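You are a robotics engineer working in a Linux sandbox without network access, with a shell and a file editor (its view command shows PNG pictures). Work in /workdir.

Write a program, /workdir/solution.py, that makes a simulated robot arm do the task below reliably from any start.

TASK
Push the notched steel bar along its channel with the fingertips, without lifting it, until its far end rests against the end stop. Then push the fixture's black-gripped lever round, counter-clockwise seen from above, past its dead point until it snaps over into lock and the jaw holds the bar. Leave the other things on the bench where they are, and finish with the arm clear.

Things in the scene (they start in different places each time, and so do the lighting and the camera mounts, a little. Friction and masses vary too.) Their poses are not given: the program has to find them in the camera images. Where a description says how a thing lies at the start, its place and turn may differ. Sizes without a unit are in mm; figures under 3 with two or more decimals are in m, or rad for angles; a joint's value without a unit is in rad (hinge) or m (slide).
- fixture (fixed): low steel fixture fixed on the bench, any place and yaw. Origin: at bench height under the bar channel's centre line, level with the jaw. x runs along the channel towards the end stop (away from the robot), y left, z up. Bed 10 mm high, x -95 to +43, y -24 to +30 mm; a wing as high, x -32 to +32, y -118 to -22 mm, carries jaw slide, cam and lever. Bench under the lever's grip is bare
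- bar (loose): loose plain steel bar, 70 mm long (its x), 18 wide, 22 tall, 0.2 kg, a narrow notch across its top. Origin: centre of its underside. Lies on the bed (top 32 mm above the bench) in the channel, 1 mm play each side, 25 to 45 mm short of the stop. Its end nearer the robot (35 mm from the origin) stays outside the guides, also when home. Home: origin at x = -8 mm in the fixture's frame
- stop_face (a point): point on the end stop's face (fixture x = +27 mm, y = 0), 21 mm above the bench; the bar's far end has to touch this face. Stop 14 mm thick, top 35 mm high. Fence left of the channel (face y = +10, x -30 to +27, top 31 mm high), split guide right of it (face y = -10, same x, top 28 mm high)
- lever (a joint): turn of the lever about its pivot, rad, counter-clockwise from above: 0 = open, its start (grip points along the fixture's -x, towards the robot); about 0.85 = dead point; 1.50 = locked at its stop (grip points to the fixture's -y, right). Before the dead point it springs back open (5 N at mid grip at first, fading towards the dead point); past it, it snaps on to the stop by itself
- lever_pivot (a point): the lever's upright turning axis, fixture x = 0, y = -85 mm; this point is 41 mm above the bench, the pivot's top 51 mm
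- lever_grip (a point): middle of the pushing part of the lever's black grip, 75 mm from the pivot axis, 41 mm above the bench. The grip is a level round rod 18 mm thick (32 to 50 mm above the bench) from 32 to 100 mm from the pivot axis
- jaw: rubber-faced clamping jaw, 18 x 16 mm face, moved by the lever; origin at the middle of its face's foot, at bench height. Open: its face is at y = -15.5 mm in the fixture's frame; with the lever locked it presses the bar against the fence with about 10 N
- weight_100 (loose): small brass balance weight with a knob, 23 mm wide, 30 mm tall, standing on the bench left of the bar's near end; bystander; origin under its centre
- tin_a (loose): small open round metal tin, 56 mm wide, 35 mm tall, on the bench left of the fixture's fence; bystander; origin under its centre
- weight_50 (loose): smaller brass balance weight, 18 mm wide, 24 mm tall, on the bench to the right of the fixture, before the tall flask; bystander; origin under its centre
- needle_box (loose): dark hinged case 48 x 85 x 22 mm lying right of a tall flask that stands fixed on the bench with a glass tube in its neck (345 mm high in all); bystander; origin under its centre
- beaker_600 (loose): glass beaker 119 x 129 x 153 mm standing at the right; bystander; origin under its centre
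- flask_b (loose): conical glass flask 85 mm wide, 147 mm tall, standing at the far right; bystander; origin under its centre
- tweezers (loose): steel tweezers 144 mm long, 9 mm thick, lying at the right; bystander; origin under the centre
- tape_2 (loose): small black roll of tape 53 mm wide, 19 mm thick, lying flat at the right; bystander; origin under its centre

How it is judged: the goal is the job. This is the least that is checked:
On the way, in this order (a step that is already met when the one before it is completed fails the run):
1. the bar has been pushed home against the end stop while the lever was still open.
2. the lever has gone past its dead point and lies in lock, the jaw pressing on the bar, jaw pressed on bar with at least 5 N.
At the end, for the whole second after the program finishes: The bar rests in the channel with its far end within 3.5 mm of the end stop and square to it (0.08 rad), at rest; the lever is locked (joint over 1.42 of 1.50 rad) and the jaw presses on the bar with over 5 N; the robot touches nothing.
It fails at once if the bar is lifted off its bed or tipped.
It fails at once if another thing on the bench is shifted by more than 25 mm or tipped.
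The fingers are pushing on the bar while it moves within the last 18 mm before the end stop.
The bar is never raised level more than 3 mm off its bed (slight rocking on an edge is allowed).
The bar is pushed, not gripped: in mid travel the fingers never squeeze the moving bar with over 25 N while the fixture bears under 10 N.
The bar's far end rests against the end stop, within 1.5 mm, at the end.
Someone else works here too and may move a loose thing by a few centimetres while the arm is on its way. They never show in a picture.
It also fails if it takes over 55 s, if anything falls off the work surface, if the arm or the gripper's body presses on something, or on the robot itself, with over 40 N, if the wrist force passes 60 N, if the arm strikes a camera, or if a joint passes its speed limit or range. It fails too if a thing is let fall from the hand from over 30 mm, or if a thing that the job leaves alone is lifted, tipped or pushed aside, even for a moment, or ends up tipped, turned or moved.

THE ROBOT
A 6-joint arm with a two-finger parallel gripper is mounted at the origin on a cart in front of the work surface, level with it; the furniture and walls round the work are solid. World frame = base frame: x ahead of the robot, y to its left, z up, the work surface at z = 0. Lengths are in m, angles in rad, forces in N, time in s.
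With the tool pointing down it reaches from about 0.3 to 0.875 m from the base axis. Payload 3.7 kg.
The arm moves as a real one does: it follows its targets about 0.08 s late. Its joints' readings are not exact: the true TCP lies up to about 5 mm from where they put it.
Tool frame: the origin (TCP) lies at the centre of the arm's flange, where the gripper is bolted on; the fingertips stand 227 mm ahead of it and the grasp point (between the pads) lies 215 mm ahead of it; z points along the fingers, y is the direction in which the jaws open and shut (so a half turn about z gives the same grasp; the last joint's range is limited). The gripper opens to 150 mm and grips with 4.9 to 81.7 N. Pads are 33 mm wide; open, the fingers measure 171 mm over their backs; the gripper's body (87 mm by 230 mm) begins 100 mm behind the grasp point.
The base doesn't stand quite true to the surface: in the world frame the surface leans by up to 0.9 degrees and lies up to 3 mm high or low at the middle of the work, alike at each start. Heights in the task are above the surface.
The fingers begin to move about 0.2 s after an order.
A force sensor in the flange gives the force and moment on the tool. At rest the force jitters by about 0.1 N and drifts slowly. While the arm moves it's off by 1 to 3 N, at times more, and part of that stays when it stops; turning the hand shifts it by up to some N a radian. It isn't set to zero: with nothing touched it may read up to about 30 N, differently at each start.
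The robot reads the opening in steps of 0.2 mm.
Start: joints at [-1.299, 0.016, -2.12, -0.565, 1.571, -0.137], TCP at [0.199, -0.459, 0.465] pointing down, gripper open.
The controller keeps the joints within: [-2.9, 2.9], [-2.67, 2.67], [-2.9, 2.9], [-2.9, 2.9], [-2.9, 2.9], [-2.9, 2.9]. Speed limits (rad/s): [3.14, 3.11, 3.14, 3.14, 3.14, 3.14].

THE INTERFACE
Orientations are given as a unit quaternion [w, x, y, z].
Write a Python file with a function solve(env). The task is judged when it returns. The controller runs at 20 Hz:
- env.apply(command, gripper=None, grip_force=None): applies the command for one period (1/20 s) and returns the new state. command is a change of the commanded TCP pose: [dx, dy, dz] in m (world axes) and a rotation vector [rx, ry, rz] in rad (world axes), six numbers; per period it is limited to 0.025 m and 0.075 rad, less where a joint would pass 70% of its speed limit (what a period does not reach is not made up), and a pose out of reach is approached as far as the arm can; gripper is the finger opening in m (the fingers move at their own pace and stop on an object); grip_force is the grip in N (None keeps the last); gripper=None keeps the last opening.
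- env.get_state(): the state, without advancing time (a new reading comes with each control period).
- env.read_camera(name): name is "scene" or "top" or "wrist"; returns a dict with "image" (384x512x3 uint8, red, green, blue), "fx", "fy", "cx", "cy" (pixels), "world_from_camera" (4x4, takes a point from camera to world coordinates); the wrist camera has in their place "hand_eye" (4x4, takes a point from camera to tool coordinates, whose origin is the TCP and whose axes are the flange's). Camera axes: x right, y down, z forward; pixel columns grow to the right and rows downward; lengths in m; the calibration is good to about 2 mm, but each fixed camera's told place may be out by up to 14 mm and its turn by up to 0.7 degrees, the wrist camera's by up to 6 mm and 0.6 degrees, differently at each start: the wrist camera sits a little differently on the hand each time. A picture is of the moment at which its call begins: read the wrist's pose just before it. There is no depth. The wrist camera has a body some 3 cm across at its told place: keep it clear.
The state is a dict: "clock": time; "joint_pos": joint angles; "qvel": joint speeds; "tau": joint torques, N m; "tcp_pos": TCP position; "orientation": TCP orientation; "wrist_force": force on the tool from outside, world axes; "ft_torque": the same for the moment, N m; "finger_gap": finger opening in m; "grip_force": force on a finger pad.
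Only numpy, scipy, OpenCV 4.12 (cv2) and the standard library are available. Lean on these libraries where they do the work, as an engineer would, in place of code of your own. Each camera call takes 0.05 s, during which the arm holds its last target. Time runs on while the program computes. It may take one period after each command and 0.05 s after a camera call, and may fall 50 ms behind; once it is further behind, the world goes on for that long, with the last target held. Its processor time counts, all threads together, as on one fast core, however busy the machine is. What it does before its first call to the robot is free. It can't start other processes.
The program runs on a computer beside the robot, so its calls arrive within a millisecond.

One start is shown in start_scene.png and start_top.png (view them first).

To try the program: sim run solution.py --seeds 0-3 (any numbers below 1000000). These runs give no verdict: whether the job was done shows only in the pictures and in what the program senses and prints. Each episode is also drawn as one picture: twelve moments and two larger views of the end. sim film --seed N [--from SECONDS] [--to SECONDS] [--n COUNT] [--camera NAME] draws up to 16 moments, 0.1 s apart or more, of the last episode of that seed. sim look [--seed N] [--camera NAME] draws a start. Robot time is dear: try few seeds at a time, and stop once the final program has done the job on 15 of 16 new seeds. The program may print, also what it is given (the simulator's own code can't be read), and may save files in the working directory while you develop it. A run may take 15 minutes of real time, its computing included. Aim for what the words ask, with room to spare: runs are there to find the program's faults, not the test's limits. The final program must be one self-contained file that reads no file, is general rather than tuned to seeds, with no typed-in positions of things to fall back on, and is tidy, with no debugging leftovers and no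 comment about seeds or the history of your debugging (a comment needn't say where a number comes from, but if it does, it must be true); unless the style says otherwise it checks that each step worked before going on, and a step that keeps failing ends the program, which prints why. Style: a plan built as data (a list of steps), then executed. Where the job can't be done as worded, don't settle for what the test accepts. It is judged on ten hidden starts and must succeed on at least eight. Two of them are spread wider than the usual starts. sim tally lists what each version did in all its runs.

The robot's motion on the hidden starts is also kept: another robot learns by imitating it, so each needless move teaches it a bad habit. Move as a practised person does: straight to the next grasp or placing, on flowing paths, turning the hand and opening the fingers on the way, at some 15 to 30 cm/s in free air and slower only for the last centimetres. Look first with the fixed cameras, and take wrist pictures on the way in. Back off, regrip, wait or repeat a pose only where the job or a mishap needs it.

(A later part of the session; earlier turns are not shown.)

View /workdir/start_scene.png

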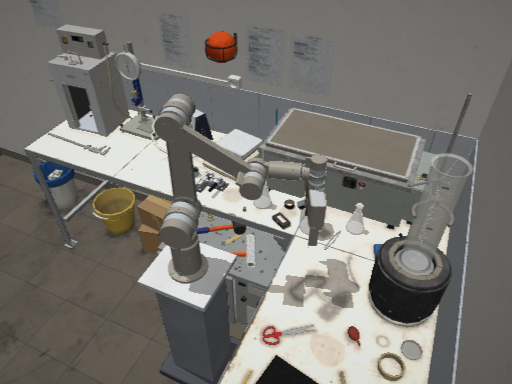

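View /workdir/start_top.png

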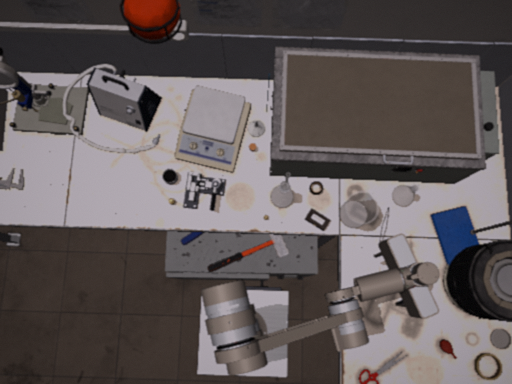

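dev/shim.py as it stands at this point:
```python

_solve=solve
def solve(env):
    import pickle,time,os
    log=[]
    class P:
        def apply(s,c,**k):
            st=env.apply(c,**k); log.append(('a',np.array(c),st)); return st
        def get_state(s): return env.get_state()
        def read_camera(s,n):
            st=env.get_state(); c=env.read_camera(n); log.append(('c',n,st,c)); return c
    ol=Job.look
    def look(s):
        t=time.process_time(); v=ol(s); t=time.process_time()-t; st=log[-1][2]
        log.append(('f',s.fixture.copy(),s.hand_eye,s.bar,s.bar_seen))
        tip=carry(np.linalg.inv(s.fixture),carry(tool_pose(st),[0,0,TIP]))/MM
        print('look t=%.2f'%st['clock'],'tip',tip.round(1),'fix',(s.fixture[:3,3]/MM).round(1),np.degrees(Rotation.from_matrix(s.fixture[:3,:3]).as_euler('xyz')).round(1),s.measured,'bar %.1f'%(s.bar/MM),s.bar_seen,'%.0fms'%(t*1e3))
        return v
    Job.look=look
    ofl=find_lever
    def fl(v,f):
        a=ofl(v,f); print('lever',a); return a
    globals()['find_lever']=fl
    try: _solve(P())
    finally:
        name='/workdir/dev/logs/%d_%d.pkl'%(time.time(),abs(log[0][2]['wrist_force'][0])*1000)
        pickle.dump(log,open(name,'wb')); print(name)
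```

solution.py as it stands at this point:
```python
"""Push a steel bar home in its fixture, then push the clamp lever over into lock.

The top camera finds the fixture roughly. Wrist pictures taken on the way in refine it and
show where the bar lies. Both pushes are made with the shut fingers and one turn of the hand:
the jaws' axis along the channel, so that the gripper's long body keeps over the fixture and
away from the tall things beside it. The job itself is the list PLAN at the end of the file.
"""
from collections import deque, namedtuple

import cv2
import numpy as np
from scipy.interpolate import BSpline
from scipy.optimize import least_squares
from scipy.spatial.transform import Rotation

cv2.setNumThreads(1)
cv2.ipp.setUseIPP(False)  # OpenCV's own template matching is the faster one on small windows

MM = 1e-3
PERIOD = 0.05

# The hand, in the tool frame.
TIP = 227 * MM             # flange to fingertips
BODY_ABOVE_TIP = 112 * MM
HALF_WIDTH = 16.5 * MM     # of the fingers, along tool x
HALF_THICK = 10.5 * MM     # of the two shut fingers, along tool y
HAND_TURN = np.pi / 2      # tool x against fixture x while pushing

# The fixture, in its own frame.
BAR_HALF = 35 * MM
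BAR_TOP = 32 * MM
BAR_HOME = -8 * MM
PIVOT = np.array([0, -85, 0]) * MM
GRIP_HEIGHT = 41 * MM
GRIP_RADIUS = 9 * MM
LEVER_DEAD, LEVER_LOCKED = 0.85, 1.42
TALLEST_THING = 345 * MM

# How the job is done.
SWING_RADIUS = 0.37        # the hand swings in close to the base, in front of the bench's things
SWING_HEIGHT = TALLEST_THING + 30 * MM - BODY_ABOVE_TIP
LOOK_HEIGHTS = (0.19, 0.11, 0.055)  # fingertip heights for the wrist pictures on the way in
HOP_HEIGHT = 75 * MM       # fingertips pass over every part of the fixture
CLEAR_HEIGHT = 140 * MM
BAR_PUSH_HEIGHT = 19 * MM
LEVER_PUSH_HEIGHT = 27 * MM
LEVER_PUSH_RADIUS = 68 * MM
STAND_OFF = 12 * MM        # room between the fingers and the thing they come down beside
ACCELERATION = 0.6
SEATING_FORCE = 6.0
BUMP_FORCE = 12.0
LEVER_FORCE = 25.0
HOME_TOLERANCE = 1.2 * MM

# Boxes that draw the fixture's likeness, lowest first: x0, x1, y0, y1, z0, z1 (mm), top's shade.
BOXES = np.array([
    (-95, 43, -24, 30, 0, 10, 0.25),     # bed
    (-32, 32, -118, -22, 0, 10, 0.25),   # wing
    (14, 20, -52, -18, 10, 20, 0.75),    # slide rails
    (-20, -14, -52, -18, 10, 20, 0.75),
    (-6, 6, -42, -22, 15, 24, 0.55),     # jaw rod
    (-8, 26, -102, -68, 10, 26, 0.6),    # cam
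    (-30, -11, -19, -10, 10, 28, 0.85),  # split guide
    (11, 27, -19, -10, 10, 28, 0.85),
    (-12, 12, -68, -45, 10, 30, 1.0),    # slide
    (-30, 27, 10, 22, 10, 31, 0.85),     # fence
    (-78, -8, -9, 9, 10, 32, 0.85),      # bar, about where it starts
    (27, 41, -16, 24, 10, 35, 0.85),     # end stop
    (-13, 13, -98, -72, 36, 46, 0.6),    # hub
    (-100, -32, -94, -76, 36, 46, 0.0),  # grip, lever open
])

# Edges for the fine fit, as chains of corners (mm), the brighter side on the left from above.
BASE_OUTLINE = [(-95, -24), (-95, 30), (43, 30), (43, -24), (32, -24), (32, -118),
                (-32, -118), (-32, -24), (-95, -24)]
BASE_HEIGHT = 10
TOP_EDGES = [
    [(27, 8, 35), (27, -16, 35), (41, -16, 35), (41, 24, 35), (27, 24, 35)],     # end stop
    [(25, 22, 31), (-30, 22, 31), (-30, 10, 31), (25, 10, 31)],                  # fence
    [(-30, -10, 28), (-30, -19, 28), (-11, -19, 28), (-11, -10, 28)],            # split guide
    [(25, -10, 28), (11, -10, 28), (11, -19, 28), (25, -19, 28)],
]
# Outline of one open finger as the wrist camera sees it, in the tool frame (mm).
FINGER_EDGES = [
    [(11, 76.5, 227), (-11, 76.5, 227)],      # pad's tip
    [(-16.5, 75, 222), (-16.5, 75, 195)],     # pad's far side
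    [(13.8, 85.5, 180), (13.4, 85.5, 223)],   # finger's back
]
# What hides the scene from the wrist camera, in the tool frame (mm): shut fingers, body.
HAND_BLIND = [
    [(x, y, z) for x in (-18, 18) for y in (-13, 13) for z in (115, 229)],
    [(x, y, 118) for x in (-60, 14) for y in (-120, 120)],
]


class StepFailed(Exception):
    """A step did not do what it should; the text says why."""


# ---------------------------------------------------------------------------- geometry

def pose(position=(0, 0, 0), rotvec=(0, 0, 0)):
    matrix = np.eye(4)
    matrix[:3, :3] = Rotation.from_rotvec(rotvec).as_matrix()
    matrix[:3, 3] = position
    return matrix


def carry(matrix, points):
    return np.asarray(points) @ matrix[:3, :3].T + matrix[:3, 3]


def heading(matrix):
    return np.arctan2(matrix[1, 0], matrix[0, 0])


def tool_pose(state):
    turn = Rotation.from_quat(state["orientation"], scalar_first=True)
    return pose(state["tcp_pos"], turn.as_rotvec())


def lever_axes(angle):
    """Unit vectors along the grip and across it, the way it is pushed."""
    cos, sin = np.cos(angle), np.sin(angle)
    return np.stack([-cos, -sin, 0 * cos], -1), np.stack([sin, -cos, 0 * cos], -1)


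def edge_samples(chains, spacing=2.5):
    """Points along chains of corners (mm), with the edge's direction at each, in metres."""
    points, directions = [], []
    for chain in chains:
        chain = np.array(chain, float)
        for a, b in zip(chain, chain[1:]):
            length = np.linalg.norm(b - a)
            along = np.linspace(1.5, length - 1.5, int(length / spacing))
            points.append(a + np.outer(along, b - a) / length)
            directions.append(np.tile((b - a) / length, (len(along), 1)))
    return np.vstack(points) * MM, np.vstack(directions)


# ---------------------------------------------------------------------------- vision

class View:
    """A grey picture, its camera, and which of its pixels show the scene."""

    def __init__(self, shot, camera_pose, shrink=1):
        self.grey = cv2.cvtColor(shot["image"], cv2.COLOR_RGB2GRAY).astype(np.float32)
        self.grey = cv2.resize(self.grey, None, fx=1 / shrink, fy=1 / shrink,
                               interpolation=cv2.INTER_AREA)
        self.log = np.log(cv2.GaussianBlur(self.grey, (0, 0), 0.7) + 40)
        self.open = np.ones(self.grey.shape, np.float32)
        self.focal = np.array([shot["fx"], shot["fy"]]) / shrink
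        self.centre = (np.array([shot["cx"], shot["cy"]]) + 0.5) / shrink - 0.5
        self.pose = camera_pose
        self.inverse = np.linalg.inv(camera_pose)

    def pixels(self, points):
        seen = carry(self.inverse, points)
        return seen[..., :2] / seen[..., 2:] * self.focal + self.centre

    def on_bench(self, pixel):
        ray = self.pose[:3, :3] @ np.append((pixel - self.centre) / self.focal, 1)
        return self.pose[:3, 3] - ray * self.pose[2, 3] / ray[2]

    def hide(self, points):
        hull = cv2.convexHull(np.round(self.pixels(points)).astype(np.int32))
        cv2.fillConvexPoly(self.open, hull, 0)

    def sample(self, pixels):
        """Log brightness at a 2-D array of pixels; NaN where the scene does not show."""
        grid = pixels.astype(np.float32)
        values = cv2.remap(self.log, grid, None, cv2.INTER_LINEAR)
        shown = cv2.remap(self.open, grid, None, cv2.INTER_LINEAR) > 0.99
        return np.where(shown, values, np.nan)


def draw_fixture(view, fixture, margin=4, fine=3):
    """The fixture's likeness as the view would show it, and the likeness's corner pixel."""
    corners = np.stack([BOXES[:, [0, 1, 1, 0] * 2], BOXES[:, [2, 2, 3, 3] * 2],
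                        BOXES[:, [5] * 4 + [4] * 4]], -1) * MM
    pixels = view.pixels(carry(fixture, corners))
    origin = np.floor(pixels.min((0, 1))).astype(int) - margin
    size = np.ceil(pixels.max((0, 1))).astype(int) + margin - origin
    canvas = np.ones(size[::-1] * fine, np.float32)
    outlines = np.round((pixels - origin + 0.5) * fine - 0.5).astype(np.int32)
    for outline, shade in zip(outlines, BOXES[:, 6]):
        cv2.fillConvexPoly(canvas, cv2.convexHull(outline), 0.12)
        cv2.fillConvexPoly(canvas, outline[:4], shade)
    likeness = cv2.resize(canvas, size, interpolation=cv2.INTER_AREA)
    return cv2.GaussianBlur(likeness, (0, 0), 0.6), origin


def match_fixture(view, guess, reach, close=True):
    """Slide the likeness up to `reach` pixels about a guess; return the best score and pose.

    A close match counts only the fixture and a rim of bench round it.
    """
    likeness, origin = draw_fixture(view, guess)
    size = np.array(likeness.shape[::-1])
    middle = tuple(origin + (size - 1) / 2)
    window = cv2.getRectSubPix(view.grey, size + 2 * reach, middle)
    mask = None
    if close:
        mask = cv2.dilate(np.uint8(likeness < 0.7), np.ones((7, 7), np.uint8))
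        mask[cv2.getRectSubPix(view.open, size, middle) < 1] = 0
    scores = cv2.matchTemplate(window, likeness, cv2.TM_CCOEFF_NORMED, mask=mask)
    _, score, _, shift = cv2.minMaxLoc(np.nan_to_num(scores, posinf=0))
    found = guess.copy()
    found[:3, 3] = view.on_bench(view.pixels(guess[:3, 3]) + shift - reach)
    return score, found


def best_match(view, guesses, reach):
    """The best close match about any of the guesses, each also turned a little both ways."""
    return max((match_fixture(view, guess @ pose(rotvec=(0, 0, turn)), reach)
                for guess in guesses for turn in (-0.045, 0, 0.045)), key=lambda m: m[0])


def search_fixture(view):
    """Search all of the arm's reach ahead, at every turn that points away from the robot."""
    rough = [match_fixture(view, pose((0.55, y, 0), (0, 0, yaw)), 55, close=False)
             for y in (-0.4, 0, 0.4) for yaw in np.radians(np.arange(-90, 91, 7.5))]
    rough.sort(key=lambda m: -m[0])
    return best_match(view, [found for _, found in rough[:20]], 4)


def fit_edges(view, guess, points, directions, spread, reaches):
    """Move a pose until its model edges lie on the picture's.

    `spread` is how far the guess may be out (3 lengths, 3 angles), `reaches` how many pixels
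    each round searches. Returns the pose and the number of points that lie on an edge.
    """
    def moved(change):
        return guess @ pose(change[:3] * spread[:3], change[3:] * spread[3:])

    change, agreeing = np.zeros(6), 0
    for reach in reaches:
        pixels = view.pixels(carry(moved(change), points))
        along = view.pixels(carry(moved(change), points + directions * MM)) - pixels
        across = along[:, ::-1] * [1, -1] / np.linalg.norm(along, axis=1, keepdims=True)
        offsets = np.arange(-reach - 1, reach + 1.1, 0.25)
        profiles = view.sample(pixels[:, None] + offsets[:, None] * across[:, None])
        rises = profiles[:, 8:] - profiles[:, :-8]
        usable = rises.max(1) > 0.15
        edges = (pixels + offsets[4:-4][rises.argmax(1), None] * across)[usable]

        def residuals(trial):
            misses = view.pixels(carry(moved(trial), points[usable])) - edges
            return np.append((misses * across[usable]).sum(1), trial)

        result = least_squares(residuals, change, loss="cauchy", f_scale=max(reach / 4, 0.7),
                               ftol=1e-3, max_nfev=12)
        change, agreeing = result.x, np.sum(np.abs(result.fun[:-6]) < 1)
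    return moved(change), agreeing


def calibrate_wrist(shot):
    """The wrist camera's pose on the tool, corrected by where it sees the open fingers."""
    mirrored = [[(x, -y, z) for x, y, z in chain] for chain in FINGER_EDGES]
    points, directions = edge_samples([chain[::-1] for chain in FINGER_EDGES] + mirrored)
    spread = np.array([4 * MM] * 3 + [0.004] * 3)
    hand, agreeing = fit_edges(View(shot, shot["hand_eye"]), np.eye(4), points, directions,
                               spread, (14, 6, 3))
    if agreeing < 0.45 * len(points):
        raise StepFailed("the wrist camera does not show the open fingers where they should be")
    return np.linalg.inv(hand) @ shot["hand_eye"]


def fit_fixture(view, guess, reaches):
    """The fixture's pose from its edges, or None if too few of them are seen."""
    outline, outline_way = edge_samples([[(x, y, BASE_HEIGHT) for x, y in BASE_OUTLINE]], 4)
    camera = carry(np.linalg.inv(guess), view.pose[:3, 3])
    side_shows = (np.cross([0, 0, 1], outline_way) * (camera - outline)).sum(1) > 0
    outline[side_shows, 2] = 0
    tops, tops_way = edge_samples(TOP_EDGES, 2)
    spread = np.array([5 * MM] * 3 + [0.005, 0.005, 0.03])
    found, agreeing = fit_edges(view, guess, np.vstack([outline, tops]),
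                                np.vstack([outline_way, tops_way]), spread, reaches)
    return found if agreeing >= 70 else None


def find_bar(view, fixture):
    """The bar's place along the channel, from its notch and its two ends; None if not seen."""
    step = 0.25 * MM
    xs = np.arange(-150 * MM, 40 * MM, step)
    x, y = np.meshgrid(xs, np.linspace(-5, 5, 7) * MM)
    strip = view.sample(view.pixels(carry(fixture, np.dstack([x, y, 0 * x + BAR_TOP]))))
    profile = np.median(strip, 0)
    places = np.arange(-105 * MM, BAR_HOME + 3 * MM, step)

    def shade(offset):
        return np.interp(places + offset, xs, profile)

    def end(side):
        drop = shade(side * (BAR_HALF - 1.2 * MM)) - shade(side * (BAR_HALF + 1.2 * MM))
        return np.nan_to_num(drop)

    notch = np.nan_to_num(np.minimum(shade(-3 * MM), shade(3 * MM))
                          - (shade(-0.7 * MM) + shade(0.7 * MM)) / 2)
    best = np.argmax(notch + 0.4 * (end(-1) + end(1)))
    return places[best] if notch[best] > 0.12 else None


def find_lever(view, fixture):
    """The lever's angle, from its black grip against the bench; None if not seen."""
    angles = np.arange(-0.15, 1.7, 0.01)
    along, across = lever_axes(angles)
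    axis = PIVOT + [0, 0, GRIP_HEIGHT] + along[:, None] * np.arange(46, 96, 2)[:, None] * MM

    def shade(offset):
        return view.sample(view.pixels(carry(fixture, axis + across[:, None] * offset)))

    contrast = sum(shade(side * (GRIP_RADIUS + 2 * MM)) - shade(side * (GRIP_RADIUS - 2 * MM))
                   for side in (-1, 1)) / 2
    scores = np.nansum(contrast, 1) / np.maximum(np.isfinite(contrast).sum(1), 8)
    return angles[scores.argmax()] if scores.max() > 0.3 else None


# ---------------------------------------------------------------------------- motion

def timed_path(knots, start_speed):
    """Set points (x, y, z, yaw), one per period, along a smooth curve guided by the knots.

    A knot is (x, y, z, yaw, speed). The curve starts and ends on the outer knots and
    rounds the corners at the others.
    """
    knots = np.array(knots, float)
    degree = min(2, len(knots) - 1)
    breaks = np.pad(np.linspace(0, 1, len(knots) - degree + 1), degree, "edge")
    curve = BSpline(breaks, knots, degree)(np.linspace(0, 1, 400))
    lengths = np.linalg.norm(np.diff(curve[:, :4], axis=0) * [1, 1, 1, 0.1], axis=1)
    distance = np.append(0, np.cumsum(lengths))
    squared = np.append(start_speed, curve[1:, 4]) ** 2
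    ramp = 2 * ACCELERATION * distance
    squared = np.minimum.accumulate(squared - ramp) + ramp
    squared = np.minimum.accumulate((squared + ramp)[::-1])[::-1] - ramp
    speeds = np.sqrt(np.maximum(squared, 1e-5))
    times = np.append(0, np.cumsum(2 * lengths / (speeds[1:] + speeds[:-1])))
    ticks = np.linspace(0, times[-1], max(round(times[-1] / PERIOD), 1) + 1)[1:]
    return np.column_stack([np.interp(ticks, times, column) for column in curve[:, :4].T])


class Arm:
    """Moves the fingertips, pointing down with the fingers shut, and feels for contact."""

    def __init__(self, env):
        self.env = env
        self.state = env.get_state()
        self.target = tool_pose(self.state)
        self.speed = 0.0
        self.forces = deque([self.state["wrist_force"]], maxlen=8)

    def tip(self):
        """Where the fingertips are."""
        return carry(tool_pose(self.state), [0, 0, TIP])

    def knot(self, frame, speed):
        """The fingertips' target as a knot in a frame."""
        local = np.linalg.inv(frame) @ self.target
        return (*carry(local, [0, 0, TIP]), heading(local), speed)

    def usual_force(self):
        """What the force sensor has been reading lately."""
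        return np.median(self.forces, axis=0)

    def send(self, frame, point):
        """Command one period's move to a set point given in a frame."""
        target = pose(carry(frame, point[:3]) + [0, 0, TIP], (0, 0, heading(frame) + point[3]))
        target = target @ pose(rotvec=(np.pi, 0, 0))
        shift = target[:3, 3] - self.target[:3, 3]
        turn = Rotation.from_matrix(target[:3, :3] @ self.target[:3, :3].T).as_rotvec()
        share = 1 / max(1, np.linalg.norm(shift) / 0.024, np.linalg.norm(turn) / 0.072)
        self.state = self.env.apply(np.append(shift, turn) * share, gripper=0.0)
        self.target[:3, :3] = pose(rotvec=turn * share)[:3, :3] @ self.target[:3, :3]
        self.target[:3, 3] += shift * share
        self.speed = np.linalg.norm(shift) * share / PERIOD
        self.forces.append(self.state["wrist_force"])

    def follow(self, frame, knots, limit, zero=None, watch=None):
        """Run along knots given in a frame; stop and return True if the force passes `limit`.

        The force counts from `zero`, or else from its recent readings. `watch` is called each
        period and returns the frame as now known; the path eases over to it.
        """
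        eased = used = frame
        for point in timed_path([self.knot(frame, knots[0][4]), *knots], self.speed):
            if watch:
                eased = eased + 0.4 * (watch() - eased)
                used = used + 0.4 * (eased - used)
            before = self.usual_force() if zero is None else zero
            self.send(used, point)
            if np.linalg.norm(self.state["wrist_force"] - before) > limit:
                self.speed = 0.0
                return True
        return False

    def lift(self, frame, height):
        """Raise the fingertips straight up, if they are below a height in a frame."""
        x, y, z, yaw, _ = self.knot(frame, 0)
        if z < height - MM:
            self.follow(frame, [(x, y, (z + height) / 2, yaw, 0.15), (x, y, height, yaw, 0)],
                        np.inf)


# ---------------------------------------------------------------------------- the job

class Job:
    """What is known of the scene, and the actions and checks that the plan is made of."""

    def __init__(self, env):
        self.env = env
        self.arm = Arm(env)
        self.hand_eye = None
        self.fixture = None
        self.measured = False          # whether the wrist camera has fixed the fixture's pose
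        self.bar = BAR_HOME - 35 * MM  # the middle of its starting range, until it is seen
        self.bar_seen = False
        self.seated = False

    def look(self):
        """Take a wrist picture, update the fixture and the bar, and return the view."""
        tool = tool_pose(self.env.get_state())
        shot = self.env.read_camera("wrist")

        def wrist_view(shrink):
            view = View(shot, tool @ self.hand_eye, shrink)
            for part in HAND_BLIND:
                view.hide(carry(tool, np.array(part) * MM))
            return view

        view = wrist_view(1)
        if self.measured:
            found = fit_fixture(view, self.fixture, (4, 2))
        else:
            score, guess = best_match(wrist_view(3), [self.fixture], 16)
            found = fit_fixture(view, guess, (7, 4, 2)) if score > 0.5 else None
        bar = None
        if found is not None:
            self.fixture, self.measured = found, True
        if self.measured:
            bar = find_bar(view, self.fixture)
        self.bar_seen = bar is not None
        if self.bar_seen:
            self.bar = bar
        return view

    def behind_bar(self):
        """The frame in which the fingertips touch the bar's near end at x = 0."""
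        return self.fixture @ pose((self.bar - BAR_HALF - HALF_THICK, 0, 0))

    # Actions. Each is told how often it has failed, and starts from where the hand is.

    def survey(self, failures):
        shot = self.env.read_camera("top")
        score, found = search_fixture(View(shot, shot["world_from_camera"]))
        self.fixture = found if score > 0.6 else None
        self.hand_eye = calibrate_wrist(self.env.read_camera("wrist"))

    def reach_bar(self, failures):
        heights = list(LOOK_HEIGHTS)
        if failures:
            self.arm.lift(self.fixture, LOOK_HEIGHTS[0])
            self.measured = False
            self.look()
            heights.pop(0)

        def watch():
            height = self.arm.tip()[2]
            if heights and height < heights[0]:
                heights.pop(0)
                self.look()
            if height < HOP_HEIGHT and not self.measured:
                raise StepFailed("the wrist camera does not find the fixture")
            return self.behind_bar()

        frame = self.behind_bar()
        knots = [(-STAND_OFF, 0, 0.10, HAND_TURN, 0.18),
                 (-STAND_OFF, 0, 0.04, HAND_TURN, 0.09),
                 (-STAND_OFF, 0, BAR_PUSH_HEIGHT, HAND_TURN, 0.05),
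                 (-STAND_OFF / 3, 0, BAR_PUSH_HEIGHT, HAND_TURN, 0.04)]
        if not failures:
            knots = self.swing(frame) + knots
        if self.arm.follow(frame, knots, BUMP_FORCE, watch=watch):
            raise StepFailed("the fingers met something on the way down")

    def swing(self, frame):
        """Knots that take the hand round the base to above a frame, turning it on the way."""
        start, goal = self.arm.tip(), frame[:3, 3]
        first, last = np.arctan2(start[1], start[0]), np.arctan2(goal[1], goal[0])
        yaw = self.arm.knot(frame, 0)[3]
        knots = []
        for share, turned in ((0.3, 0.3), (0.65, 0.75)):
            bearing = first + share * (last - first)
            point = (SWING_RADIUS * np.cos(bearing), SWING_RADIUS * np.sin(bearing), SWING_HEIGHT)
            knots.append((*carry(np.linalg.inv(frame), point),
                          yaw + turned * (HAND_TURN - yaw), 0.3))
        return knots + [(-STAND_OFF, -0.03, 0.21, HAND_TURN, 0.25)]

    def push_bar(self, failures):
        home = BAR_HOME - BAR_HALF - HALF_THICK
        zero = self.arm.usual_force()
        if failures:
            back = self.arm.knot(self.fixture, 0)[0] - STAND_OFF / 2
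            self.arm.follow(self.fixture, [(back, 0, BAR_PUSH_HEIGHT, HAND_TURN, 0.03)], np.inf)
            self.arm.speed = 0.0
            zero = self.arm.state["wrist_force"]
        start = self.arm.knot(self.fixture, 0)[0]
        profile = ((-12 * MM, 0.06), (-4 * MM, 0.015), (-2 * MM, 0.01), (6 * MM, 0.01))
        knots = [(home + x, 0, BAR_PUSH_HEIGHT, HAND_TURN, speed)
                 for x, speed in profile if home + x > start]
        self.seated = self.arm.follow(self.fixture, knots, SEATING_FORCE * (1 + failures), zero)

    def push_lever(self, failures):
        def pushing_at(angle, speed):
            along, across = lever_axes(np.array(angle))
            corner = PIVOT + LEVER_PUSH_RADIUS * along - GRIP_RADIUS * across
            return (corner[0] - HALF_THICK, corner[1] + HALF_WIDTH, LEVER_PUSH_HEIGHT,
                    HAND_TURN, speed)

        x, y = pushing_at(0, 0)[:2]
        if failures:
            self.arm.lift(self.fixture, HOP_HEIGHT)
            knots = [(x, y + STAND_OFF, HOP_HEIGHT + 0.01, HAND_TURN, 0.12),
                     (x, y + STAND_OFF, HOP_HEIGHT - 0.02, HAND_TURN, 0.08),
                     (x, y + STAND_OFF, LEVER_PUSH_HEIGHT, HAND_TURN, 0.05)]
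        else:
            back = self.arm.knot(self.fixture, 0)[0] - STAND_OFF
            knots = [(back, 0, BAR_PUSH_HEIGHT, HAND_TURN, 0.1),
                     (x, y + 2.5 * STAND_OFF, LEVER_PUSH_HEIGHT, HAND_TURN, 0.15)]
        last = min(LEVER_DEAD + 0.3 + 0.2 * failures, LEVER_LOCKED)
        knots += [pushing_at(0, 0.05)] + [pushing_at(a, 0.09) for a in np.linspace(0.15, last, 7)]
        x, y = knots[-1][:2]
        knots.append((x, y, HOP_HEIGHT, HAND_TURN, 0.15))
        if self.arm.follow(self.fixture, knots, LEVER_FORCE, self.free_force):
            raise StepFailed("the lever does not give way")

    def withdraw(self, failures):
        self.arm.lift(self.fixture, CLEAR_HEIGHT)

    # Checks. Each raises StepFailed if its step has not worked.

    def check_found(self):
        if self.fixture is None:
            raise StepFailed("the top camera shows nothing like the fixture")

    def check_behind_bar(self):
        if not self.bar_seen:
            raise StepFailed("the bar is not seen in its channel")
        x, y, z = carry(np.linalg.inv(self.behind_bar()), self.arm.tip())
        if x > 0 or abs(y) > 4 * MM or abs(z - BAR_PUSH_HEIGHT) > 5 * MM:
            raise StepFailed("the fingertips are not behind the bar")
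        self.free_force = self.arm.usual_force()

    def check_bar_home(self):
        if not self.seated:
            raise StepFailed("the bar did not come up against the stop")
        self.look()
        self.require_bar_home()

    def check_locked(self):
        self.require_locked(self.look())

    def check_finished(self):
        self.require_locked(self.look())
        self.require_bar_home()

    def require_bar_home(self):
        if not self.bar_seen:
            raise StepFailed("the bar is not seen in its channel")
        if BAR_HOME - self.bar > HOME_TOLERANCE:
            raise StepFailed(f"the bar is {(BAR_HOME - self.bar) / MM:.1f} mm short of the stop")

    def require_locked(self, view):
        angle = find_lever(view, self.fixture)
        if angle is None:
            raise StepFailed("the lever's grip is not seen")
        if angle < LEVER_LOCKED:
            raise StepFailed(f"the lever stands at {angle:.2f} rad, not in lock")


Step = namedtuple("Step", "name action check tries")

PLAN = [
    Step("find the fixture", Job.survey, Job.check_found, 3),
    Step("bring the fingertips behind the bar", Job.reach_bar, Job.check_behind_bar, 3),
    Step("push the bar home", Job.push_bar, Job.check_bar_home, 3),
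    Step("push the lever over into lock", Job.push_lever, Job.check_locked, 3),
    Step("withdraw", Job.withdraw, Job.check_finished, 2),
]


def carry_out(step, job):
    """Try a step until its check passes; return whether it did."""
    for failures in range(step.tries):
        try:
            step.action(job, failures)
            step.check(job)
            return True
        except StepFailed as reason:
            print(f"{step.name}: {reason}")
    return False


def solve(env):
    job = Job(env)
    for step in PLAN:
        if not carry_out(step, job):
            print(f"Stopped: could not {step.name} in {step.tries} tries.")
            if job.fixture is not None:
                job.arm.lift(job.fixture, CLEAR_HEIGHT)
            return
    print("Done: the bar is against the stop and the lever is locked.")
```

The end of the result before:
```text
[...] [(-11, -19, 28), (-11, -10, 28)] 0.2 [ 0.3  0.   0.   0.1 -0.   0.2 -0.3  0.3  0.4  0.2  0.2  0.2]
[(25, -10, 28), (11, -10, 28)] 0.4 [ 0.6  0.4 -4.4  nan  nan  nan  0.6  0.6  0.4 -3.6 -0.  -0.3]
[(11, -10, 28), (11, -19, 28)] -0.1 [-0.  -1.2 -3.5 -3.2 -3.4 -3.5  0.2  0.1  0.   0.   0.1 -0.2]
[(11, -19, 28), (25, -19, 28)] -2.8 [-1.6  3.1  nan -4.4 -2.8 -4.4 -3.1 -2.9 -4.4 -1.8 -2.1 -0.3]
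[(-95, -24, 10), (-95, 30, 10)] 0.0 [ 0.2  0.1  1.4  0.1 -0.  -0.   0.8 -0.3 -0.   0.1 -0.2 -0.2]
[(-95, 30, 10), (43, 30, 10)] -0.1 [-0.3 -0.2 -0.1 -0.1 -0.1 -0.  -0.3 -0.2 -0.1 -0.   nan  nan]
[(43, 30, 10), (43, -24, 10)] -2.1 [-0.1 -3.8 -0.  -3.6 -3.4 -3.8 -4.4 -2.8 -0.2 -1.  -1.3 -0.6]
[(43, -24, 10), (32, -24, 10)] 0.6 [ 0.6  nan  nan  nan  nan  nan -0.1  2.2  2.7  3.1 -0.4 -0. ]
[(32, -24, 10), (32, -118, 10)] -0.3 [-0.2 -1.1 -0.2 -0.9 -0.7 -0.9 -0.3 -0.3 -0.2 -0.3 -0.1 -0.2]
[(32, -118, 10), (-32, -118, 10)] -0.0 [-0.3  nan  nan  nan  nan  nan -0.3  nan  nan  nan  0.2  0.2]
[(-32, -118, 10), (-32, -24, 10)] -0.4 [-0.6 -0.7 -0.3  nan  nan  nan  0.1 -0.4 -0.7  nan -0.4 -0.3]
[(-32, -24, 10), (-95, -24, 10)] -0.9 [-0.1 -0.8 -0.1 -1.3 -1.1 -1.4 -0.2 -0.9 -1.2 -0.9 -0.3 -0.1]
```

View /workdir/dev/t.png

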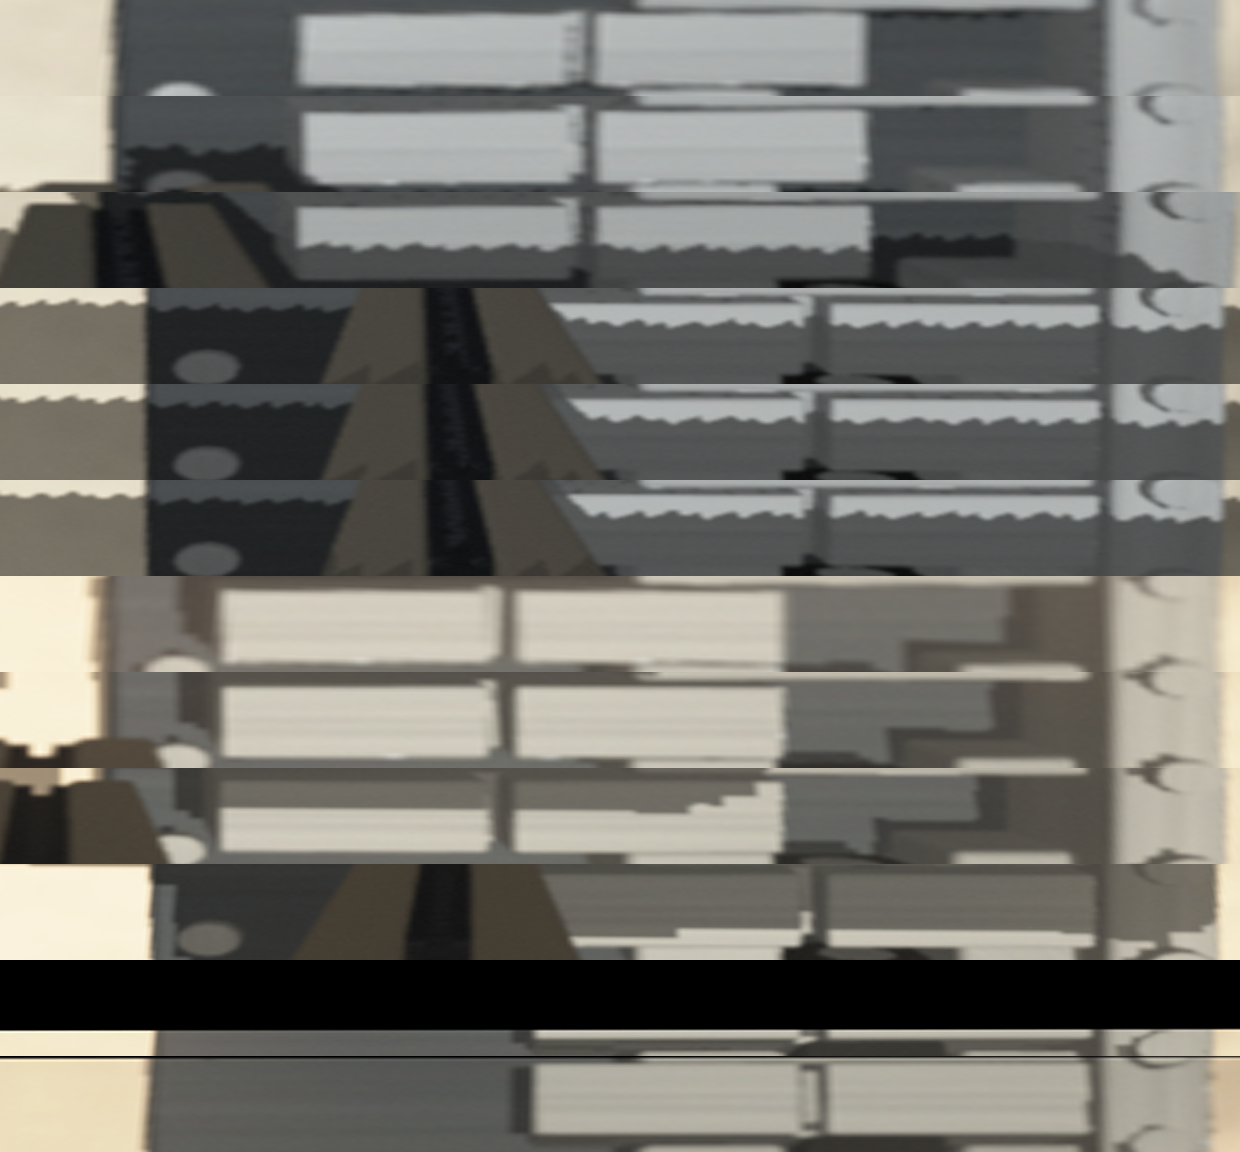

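```bash
cd /workdir; python3 - <<'E'
import re
s=open('solution.py').read()
def rep(a,b,n=1):
    global s
    assert s.count(a)>=1,a
    s=s.replace(a,b)
def block(start,end,new):
    global s
    i=s.index(start); j=s.index(end,i); s=s[:i]+new+s[j:]
rep("(-30, -11, -19, -10, 10, 28, 0.85)","(-30, -11, -20, -10, 10, 28, 0.85)")
rep("(11, 27, -19, -10, 10, 28, 0.85)","(11, 27, -20, -10, 10, 28, 0.85)")
rep("(-30, 27, 10, 22, 10, 31, 0.85)","(-30, 27, 10, 24, 10, 31, 0.85)")
rep("(27, 41, -16, 24, 10, 35, 0.85)","(27, 41, -20, 24, 10, 35, 0.85)")
block("BASE_OUTLINE = ","# Outline of one open",'''BASE_OUTLINE = [(32, -28), (32, -118), (-32, -118), (-32, -24), (-95, -24), (-95, 30), (43, 30)]
BASE_HEIGHT = 10
TOP_EDGES = [
    [(41, 24, 35), (27, 24, 35)], [(27, 8, 35), (27, -20, 35)],        # end stop
    [(25, 24, 31), (-30, 24, 31), (-30, 10, 31), (25, 10, 31)],        # fence
    [(-30, -10, 28), (-30, -20, 28), (-11, -20, 28), (-11, -10, 28)],  # split guide
    [(25, -10, 28), (11, -10, 28), (11, -20, 28)],
]
''')
rep("BAR_HOME = -8 * MM\n","BAR_HOME = -8 * MM\nNOTCH_LIP = 1.8 * MM       # the notch's far lip, from the bar's middle\n")
rep('''    outline, outline_way = edge_samples([[(x''','''    guess = pose(guess[:3, 3], (0, 0, heading(guess)))
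    outline, outline_way = edge_samples([[(x''')
block("def find_bar","def find_lever",'''def find_bar(view, fixture):
    """The bar's place along the channel, or None if it is not seen.

    Its marks are the two ends and the notch's far lip; two of the three must show.
    """
    step = 0.25 * MM
    xs = np.arange(-150 * MM, 40 * MM, step)
    x, y = np.meshgrid(xs, np.linspace(-6, 6, 13) * MM)
    strip = view.sample(view.pixels(carry(fixture, np.dstack([x, y, 0 * x + BAR_TOP]))))
    rises = np.nan_to_num(np.roll(strip, -3, axis=1) - np.roll(strip, 3, axis=1)).mean(0)
    places = np.arange(-105 * MM, BAR_HOME + 3 * MM, step)
    marks = np.array([sign * np.interp(places + offset, xs, rises)
                      for offset, sign in ((-BAR_HALF, 1), (NOTCH_LIP, 1), (BAR_HALF, -1))])
    best = np.sqrt(np.maximum(marks, 0)).sum(0).argmax()
    return places[best] if np.sum(marks[:, best] > 0.05) >= 2 else None


''')
block("def timed_path","class Arm",'''def timed_path(knots, start_speed, halt):
    """Set points (x, y, z, yaw), one per period, along a smooth curve guided by the knots.

    A knot is (x, y, z, yaw, speed). The curve starts and ends on the outer knots and rounds
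    the corners at the others. With `halt` it ends at rest.
    """
    knots = np.array(knots, float)
    degree = min(2, len(knots) - 1)
    breaks = np.pad(np.linspace(0, 1, len(knots) - degree + 1), degree, "edge")
    curve = BSpline(breaks, knots, degree)(np.linspace(0, 1, 400))
    lengths = np.linalg.norm(np.diff(curve[:, :4], axis=0) * [1, 1, 1, 0.1], axis=1)
    squared = np.append(start_speed, curve[1:, 4]) ** 2
    if halt:
        squared[-1] = 0
    ramp = 2 * ACCELERATION * np.append(0, np.cumsum(lengths))
    squared = np.minimum.accumulate(squared - ramp) + ramp
    squared = np.minimum.accumulate((squared + ramp)[::-1])[::-1] - ramp
    speeds = np.sqrt(np.maximum(squared, 1e-6))
    times = np.append(0, np.cumsum(2 * lengths / (speeds[1:] + speeds[:-1])))
    ticks = np.linspace(0, times[-1], max(round(times[-1] / PERIOD), 1) + 1)[1:]
    return np.column_stack([np.interp(ticks, times, column) for column in curve[:, :4].T])


''')
block("    def follow(","# ---------------------------------------------------------------------------- the job",'''    def follow(self, frame, knots, limit=np.inf, zero=None, halt=False, heights=(), glance=None):
        """Run along knots given in a frame; stop and return True if the force passes `limit`.

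        The force counts from `zero`, or else from its recent readings. As the path passes each
        of `heights` for the last time, `glance` takes a picture and returns the frame as now
        known, which the path then eases over to.
        """
        path = timed_path([self.knot(frame, knots[0][4]), *knots], self.speed, halt)
        passes = [np.flatnonzero(np.diff(path[:, 2] > height)) for height in heights]
        pictures = {ticks[-1] + 1 for ticks in passes if len(ticks)}
        eased = used = frame
        for tick, point in enumerate(path):
            if tick in pictures:
                frame = glance()
                continue
            if tick + 1 in pictures:  # a picture takes a period: make up half before, half after
                point = (point + path[tick + 1]) / 2
            eased = eased + 0.45 * (frame - eased)
            used = used + 0.45 * (eased - used)
            before = self.usual_force() if zero is None else zero
            self.send(used, point)
            if np.linalg.norm(self.state["wrist_force"] - before) > limit:
                self.speed = 0.0
                return True
        if halt:
            self.speed = 0.0
        return False

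    def lift(self, frame, height):
        """Raise the fingertips straight up, if they are below a height in a frame."""
        x, y, z, yaw, _ = self.knot(frame, 0)
        if z < height - MM:
            self.follow(frame, [(x, y, height, yaw, 0.2)], halt=True)

    def ease_off(self, frame, distance):
        """Take the pressure off a push along a frame's x axis, in one period."""
        self.send(frame, np.array(self.knot(frame, 0)[:4]) - [distance, 0, 0, 0])
        self.speed = 0.0


''')
block("class Job:","Step = namedtuple",'''class Job:
    """What is known of the scene, and the actions and checks that the plan is made of."""

    def __init__(self, env):
        self.env = env
        self.arm = Arm(env)
        self.hand_eye = None
        self.fixture = None
        self.measured = False          # whether the wrist camera has fixed the fixture's pose
        self.view = None               # the latest wrist picture
        self.bar = BAR_HOME - 35 * MM  # along the channel; mid starting range until it is seen
        self.bar_seen = False
        self.stopped_at = None         # where the bar was, by touch, when it would go no further
        self.free_force = None         # the force reading with the hand turned, touching nothing

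    def look(self):
        """Take a wrist picture and refine the fixture's pose from it."""
        tool = tool_pose(self.env.get_state())
        shot = self.env.read_camera("wrist")

        def wrist_view(shrink):
            view = View(shot, tool @ self.hand_eye, shrink)
            for part in HAND_BLIND:
                view.hide(carry(tool, np.array(part) * MM))
            return view

        self.view = wrist_view(1)
        if self.measured:
            found = fit_fixture(self.view, self.fixture, (4, 2))
        else:
            score, guess = best_match(wrist_view(3), [self.fixture], 16)
            found = fit_fixture(self.view, guess, (7, 4, 2)) if score > 0.5 else None
        if found is not None:
            self.fixture, self.measured = found, True
        return self.fixture

    def look_for_bar(self):
        """Take a wrist picture and update the bar's place from it."""
        self.look()
        bar = find_bar(self.view, self.fixture) if self.measured else None
        if bar is not None:
            self.bar, self.bar_seen = bar, True

    def behind_bar(self):
        """The frame in which the fingertips touch the bar's near end at x = 0."""
        return self.fixture @ pose((self.bar - BAR_HALF - HALF_THICK, 0, 0))

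    def swing(self, frame):
        """Knots that take the hand round the base to above a frame, turning it on the way."""
        start, goal = self.arm.tip(), frame[:3, 3]
        first, last = np.arctan2(start[1], start[0]), np.arctan2(goal[1], goal[0])
        yaw = self.arm.knot(frame, 0)[3]
        knots = []
        for share, turned in ((0.3, 0.3), (0.65, 0.75)):
            bearing = first + share * (last - first)
            point = (SWING_RADIUS * np.cos(bearing), SWING_RADIUS * np.sin(bearing), SWING_HEIGHT)
            knots.append((*carry(np.linalg.inv(frame), point),
                          yaw + turned * (HAND_TURN - yaw), 0.3))
        return knots + [(-STAND_OFF, -0.03, 0.21, HAND_TURN, 0.25)]

    # Actions. Each is told how often it has failed, and starts from where the hand is.

    def survey(self, failures):
        shot = self.env.read_camera("top")
        score, found = search_fixture(View(shot, shot["world_from_camera"]))
        self.fixture = found if score > 0.6 else None
        self.hand_eye = calibrate_wrist(self.env.read_camera("wrist"))

    def reach_bar(self, failures):
        def glance():
            before = self.behind_bar()[:3, 3]
            self.look_for_bar()
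            room = self.arm.knot(self.fixture, 0)[2] - BAR_TOP
            if room < 60 * MM and not self.bar_seen:
                raise StepFailed("the wrist camera does not find the bar in the fixture")
            if np.linalg.norm(self.behind_bar()[:3, 3] - before) > 0.4 * room:
                raise StepFailed("the bar is no longer where it was")
            return self.behind_bar()

        if failures:
            self.arm.speed = 0.0
            self.arm.lift(self.fixture, HOP_HEIGHT if self.bar_seen else LOOK_HEIGHTS[0])
            self.look_for_bar()
            knots = [(-STAND_OFF, 0, self.arm.knot(self.fixture, 0)[2], HAND_TURN, 0.12)]
        else:
            knots = self.swing(self.behind_bar()) + [(-STAND_OFF, 0, 0.10, HAND_TURN, 0.18)]
        knots += [(-STAND_OFF, 0, 0.04, HAND_TURN, 0.09),
                  (-STAND_OFF, 0, BAR_PUSH_HEIGHT, HAND_TURN, 0.05),
                  (-STAND_OFF / 3, 0, BAR_PUSH_HEIGHT, HAND_TURN, 0.04)]
        if self.arm.follow(self.behind_bar(), knots, BUMP_FORCE,
                           heights=LOOK_HEIGHTS, glance=glance):
            raise StepFailed("the fingers met something on the way down")
        self.free_force = self.arm.usual_force()

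    def push_bar(self, failures):
        home = BAR_HOME - BAR_HALF - HALF_THICK
        start = self.arm.knot(self.fixture, 0)[0]
        profile = [(x, 0.05) for x in np.arange(start + 5 * MM, home - 8 * MM, 5 * MM)]
        profile += [(home - 4 * MM, 0.02), (home - 2 * MM, 0.008), (home + 5 * MM, 0.008)]
        knots = [(x, 0, BAR_PUSH_HEIGHT, HAND_TURN, min(speed, 0.01) if failures else speed)
                 for x, speed in profile if x > start]
        self.stopped_at = None
        if knots and self.arm.follow(self.fixture, knots, SEATING_FORCE * (1 + failures),
                                     self.free_force):
            tip = carry(np.linalg.inv(self.fixture), self.arm.tip())
            self.stopped_at = tip[0] + HALF_THICK + BAR_HALF
        self.arm.ease_off(self.fixture, 1.5 * MM)

    def push_lever(self, failures):
        def pushing_at(angle, speed):
            along, across = lever_axes(angle)
            corner = PIVOT + LEVER_PUSH_RADIUS * along - GRIP_RADIUS * across
            return (corner[0] - HALF_THICK, corner[1] + HALF_WIDTH, LEVER_PUSH_HEIGHT,
                    HAND_TURN, speed)

        x, y = pushing_at(0, 0)[:2]
        if failures:
            self.arm.speed = 0.0
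            self.arm.lift(self.fixture, HOP_HEIGHT)
            knots = [(x, y + STAND_OFF, HOP_HEIGHT, HAND_TURN, 0.12),
                     (x, y + STAND_OFF, HOP_HEIGHT - 0.02, HAND_TURN, 0.08),
                     (x, y + STAND_OFF, LEVER_PUSH_HEIGHT, HAND_TURN, 0.05)]
        else:
            back = self.arm.knot(self.fixture, 0)[0] - STAND_OFF
            knots = [(back, 0, BAR_PUSH_HEIGHT, HAND_TURN, 0.12),
                     (x, y + 2.5 * STAND_OFF, LEVER_PUSH_HEIGHT, HAND_TURN, 0.15),
                     (x, y + STAND_OFF / 2, LEVER_PUSH_HEIGHT, HAND_TURN, 0.05)]
        last = min(LEVER_DEAD + 0.28 + 0.15 * failures, LEVER_LOCKED)
        knots += [pushing_at(0, 0.05)] + [pushing_at(a, 0.09) for a in np.linspace(0.15, last, 7)]
        x, y = knots[-1][:2]
        knots.append((x, y, HOP_HEIGHT, HAND_TURN, 0.18))
        if self.arm.follow(self.fixture, knots, LEVER_FORCE, self.free_force,
                           heights=[HOP_HEIGHT - 0.015], glance=self.look):
            raise StepFailed("the lever does not give way")

    def withdraw(self, failures):
        self.arm.lift(self.fixture, CLEAR_HEIGHT)

    # Checks. Each raises StepFailed if its step has not worked.

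    def check_found(self):
        if self.fixture is None:
            raise StepFailed("the top camera shows nothing like the fixture")

    def check_behind_bar(self):
        x, y, z = carry(np.linalg.inv(self.behind_bar()), self.arm.tip())
        if x > 0 or abs(y) > 4 * MM or abs(z - BAR_PUSH_HEIGHT) > 6 * MM:
            raise StepFailed("the fingertips are not behind the bar")

    def check_bar_home(self):
        if self.stopped_at is None:
            raise StepFailed("the bar did not come up against anything")
        if abs(self.stopped_at - BAR_HOME) > TOUCH_TOLERANCE:
            raise StepFailed(f"the push ended {(BAR_HOME - self.stopped_at) / MM:.1f} mm short")
        self.look()
        self.check_no_gap()

    def check_no_gap(self):
        """In deep shadow the bar may not show; the touch at the stop then stands alone."""
        bar = find_bar(self.view, self.fixture)
        if bar is not None and BAR_HOME - bar > SIGHT_TOLERANCE:
            raise StepFailed(f"the bar lies {(BAR_HOME - bar) / MM:.1f} mm short of the stop")

    def check_locked(self):
        angle = find_lever(self.view, self.fixture)
        if angle is None:
            raise StepFailed("the lever's grip is not seen")
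        if angle < LEVER_LOCKED:
            raise StepFailed(f"the lever stands at {angle:.2f} rad, not in lock")

    def check_finished(self):
        self.look()
        self.check_locked()
        self.check_no_gap()


''')
rep("HOME_TOLERANCE = 1.2 * MM\n","TOUCH_TOLERANCE = 3 * MM   # of the bar's place at the stop, as felt and as seen\nSIGHT_TOLERANCE = 1.4 * MM\n")
rep("LEVER_PUSH_HEIGHT = 27 * MM","LEVER_PUSH_HEIGHT = 31 * MM")
rep("SEATING_FORCE = 6.0","SEATING_FORCE = 5.5")
rep("LOOK_HEIGHTS = (0.19, 0.11, 0.055)","LOOK_HEIGHTS = (0.185, 0.11, 0.056)")
rep("CLEAR_HEIGHT = 140 * MM","CLEAR_HEIGHT = 150 * MM")
open('solution.py','w').write(s)
s=open('dev/shim.py').read()
rep("s.bar,s.bar_seen))","s.bar,s.bar_seen)); b=find_bar(s.view,s.fixture)")
rep("'bar %.1f'%(s.bar/MM),s.bar_seen","'bar',b and round(b/MM,1)")
rep("print('lever',a)","print('lever',a and round(a,2))")
rep("    import pickle","    np.set_printoptions(suppress=True)\n    import pickle")
open('dev/shim.py','w').write(s)
E
python3 dev/res.py dev/logs/*.pkl 2>/dev/null
cat > dev/bar.py <<'E'
import sys,pickle,glob; sys.path.insert(0,'.')
from solution import *
for fn in sys.argv[1:]:
    L=pickle.load(open(fn,'rb')); o=[]
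    for a,b in zip(L,L[1:]):
        if b[0]!='f':continue
        T=tool_pose(a[2]); v=View(a[3],T@b[2])
        for part in HAND_BLIND: v.hide(carry(T,np.array(part)*MM))
        F=fit_fixture(v,b[1],(4,2)); ok=F is not None; F=F if ok else b[1]
        x=find_bar(v,F); l=find_lever(v,F); o.append('%s%s/%s'%('' if ok else '!',x and round(x/MM,1),l and round(l,2)))
    print(fn[-10:],*o)
E
python3 dev/bar.py dev/logs/*.pkl
```

```text
[ -0.2   2.  -30.7] [518.  207.7  -5. ]
[ -0.4   1.4 -30.6] [519.1 206.4  -5.6]
[ -0.5   1.2 -30.5] [520.2 205.3  -7.3]
[ -1.    2.2 -30.7] [519.  206.5  -3.7]
[ -0.9   2.  -30.8] [519.  206.5  -3.7]
[ -1.    2.2 -30.7] [518.9 206.5  -3.9]
[0.5 1.3 1.3] [540.4 367.4  -1.9]
[0.1 1.6 1.3] [540.8 367.2  -1.1]
[-0.   1.2  1.4] [541.3 367.1  -1.2]
[0.  1.5 1.4] [541.1 366.8  -1.1]
[1.  1.2 1.3] [540.2 368.5   0.3]
[1.4 1.5 1.3] [539.7 368.7   0.3]
[(41, 24, 35), (27, 24, 35)] 0.1 [-0.1  0.1 -0.   0.3  0.1  0.3  0.1  0.4 -0.   nan  nan  nan]
[(27, 8, 35), (27, -20, 35)] 0.3 [0.1 0.4 1.1 1.1 1.  1.1 0.3 0.3 0.3 0.4 0.1 0.2]
[(25, 24, 31), (-30, 24, 31)] -0.0 [-0.  -0.  -0.   0.1  0.1  0.1 -0.   0.1 -0.   nan  nan  nan]
[(-30, 24, 31), (-30, 10, 31)] -0.1 [-0.3 -0.1 -0.  -0.   0.1  0.1 -0.5  nan  nan -0.3  nan  nan]
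[(-30, 10, 31), (25, 10, 31)] 0.3 [0.1 0.4 0.2 0.2 0.3 0.3 0.3 0.4 0.2 nan nan nan]
[(-30, -10, 28), (-30, -20, 28)] -0.3 [-0.6 -2.  -3.9  nan  nan  nan -0.  -0.2 -0.2  nan -0.1 -0.3]
[(-30, -20, 28), (-11, -20, 28)] -0.2 [-0.3  4.3 -0.7 -2.1 -4.1 -3.8 -0.6 -0.  -0.1 -0.1 -0.   0.1]
[(-11, -20, 28), (-11, -10, 28)] 0.1 [ 0.3 -0.2 -0.  -0.  -0.1 -0.1 -0.3  0.2  0.2  0.2  0.2  0.1]
[(25, -10, 28), (11, -10, 28)] 0.2 [ 0.3  0.1 -4.4  nan  nan  nan  0.3  0.3  0.3 -2.8  0.2 -0. ]
[(11, -10, 28), (11, -20, 28)] -0.1 [ 0.  -1.9 -2.5 -2.3 -3.1 -3.1  0.3  0.2 -0.   0.1  0.1 -0.3]
[(32, -28, 10), (32, -118, 10)] -0.3 [-0.3 -0.6 -0.2 -0.   0.1  0.1 -0.3 -0.3 -0.6 -0.3 -0.1 -0.2]
[(32, -118, 10), (-32, -118, 10)] 0.0 [-0.1  nan  nan  nan  nan  nan -0.1  nan  nan  nan  0.2  0.2]
[(-32, -118, 10), (-32, -24, 10)] -0.4 [-0.6 -0.5 -0.3  nan  nan  nan  0.1 -0.3 -0.4  nan -0.4 -0.4]
[(-32, -24, 10), (-95, -24, 10)] -0.6 [-0.2 -0.4 -0.1 -1.2 -0.9 -1.2 -0.2 -0.8 -0.9 -1.  -0.2  0.1]
[(-95, -24, 10), (-95, 30, 10)] 0.1 [ 0.4  0.9  1.6  0.1  0.1  0.1  1.  -0.   0.4  0.1 -0.1 -0. ]
[(-95, 30, 10), (43, 30, 10)] -0.1 [-0.2 -0.2 -0.1 -0.1 -0.1 -0.1 -0.3 -0.2 -0.2 -0.   nan  nan]
4_2501.pkl -37.0/None -37.0/None -37.0/None -7.7/None -7.7/None -7.7/None
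04_441.pkl -47.2/0.02 -47.2/None -47.2/None -8.0/None None/1.51 -8.5/1.51
```

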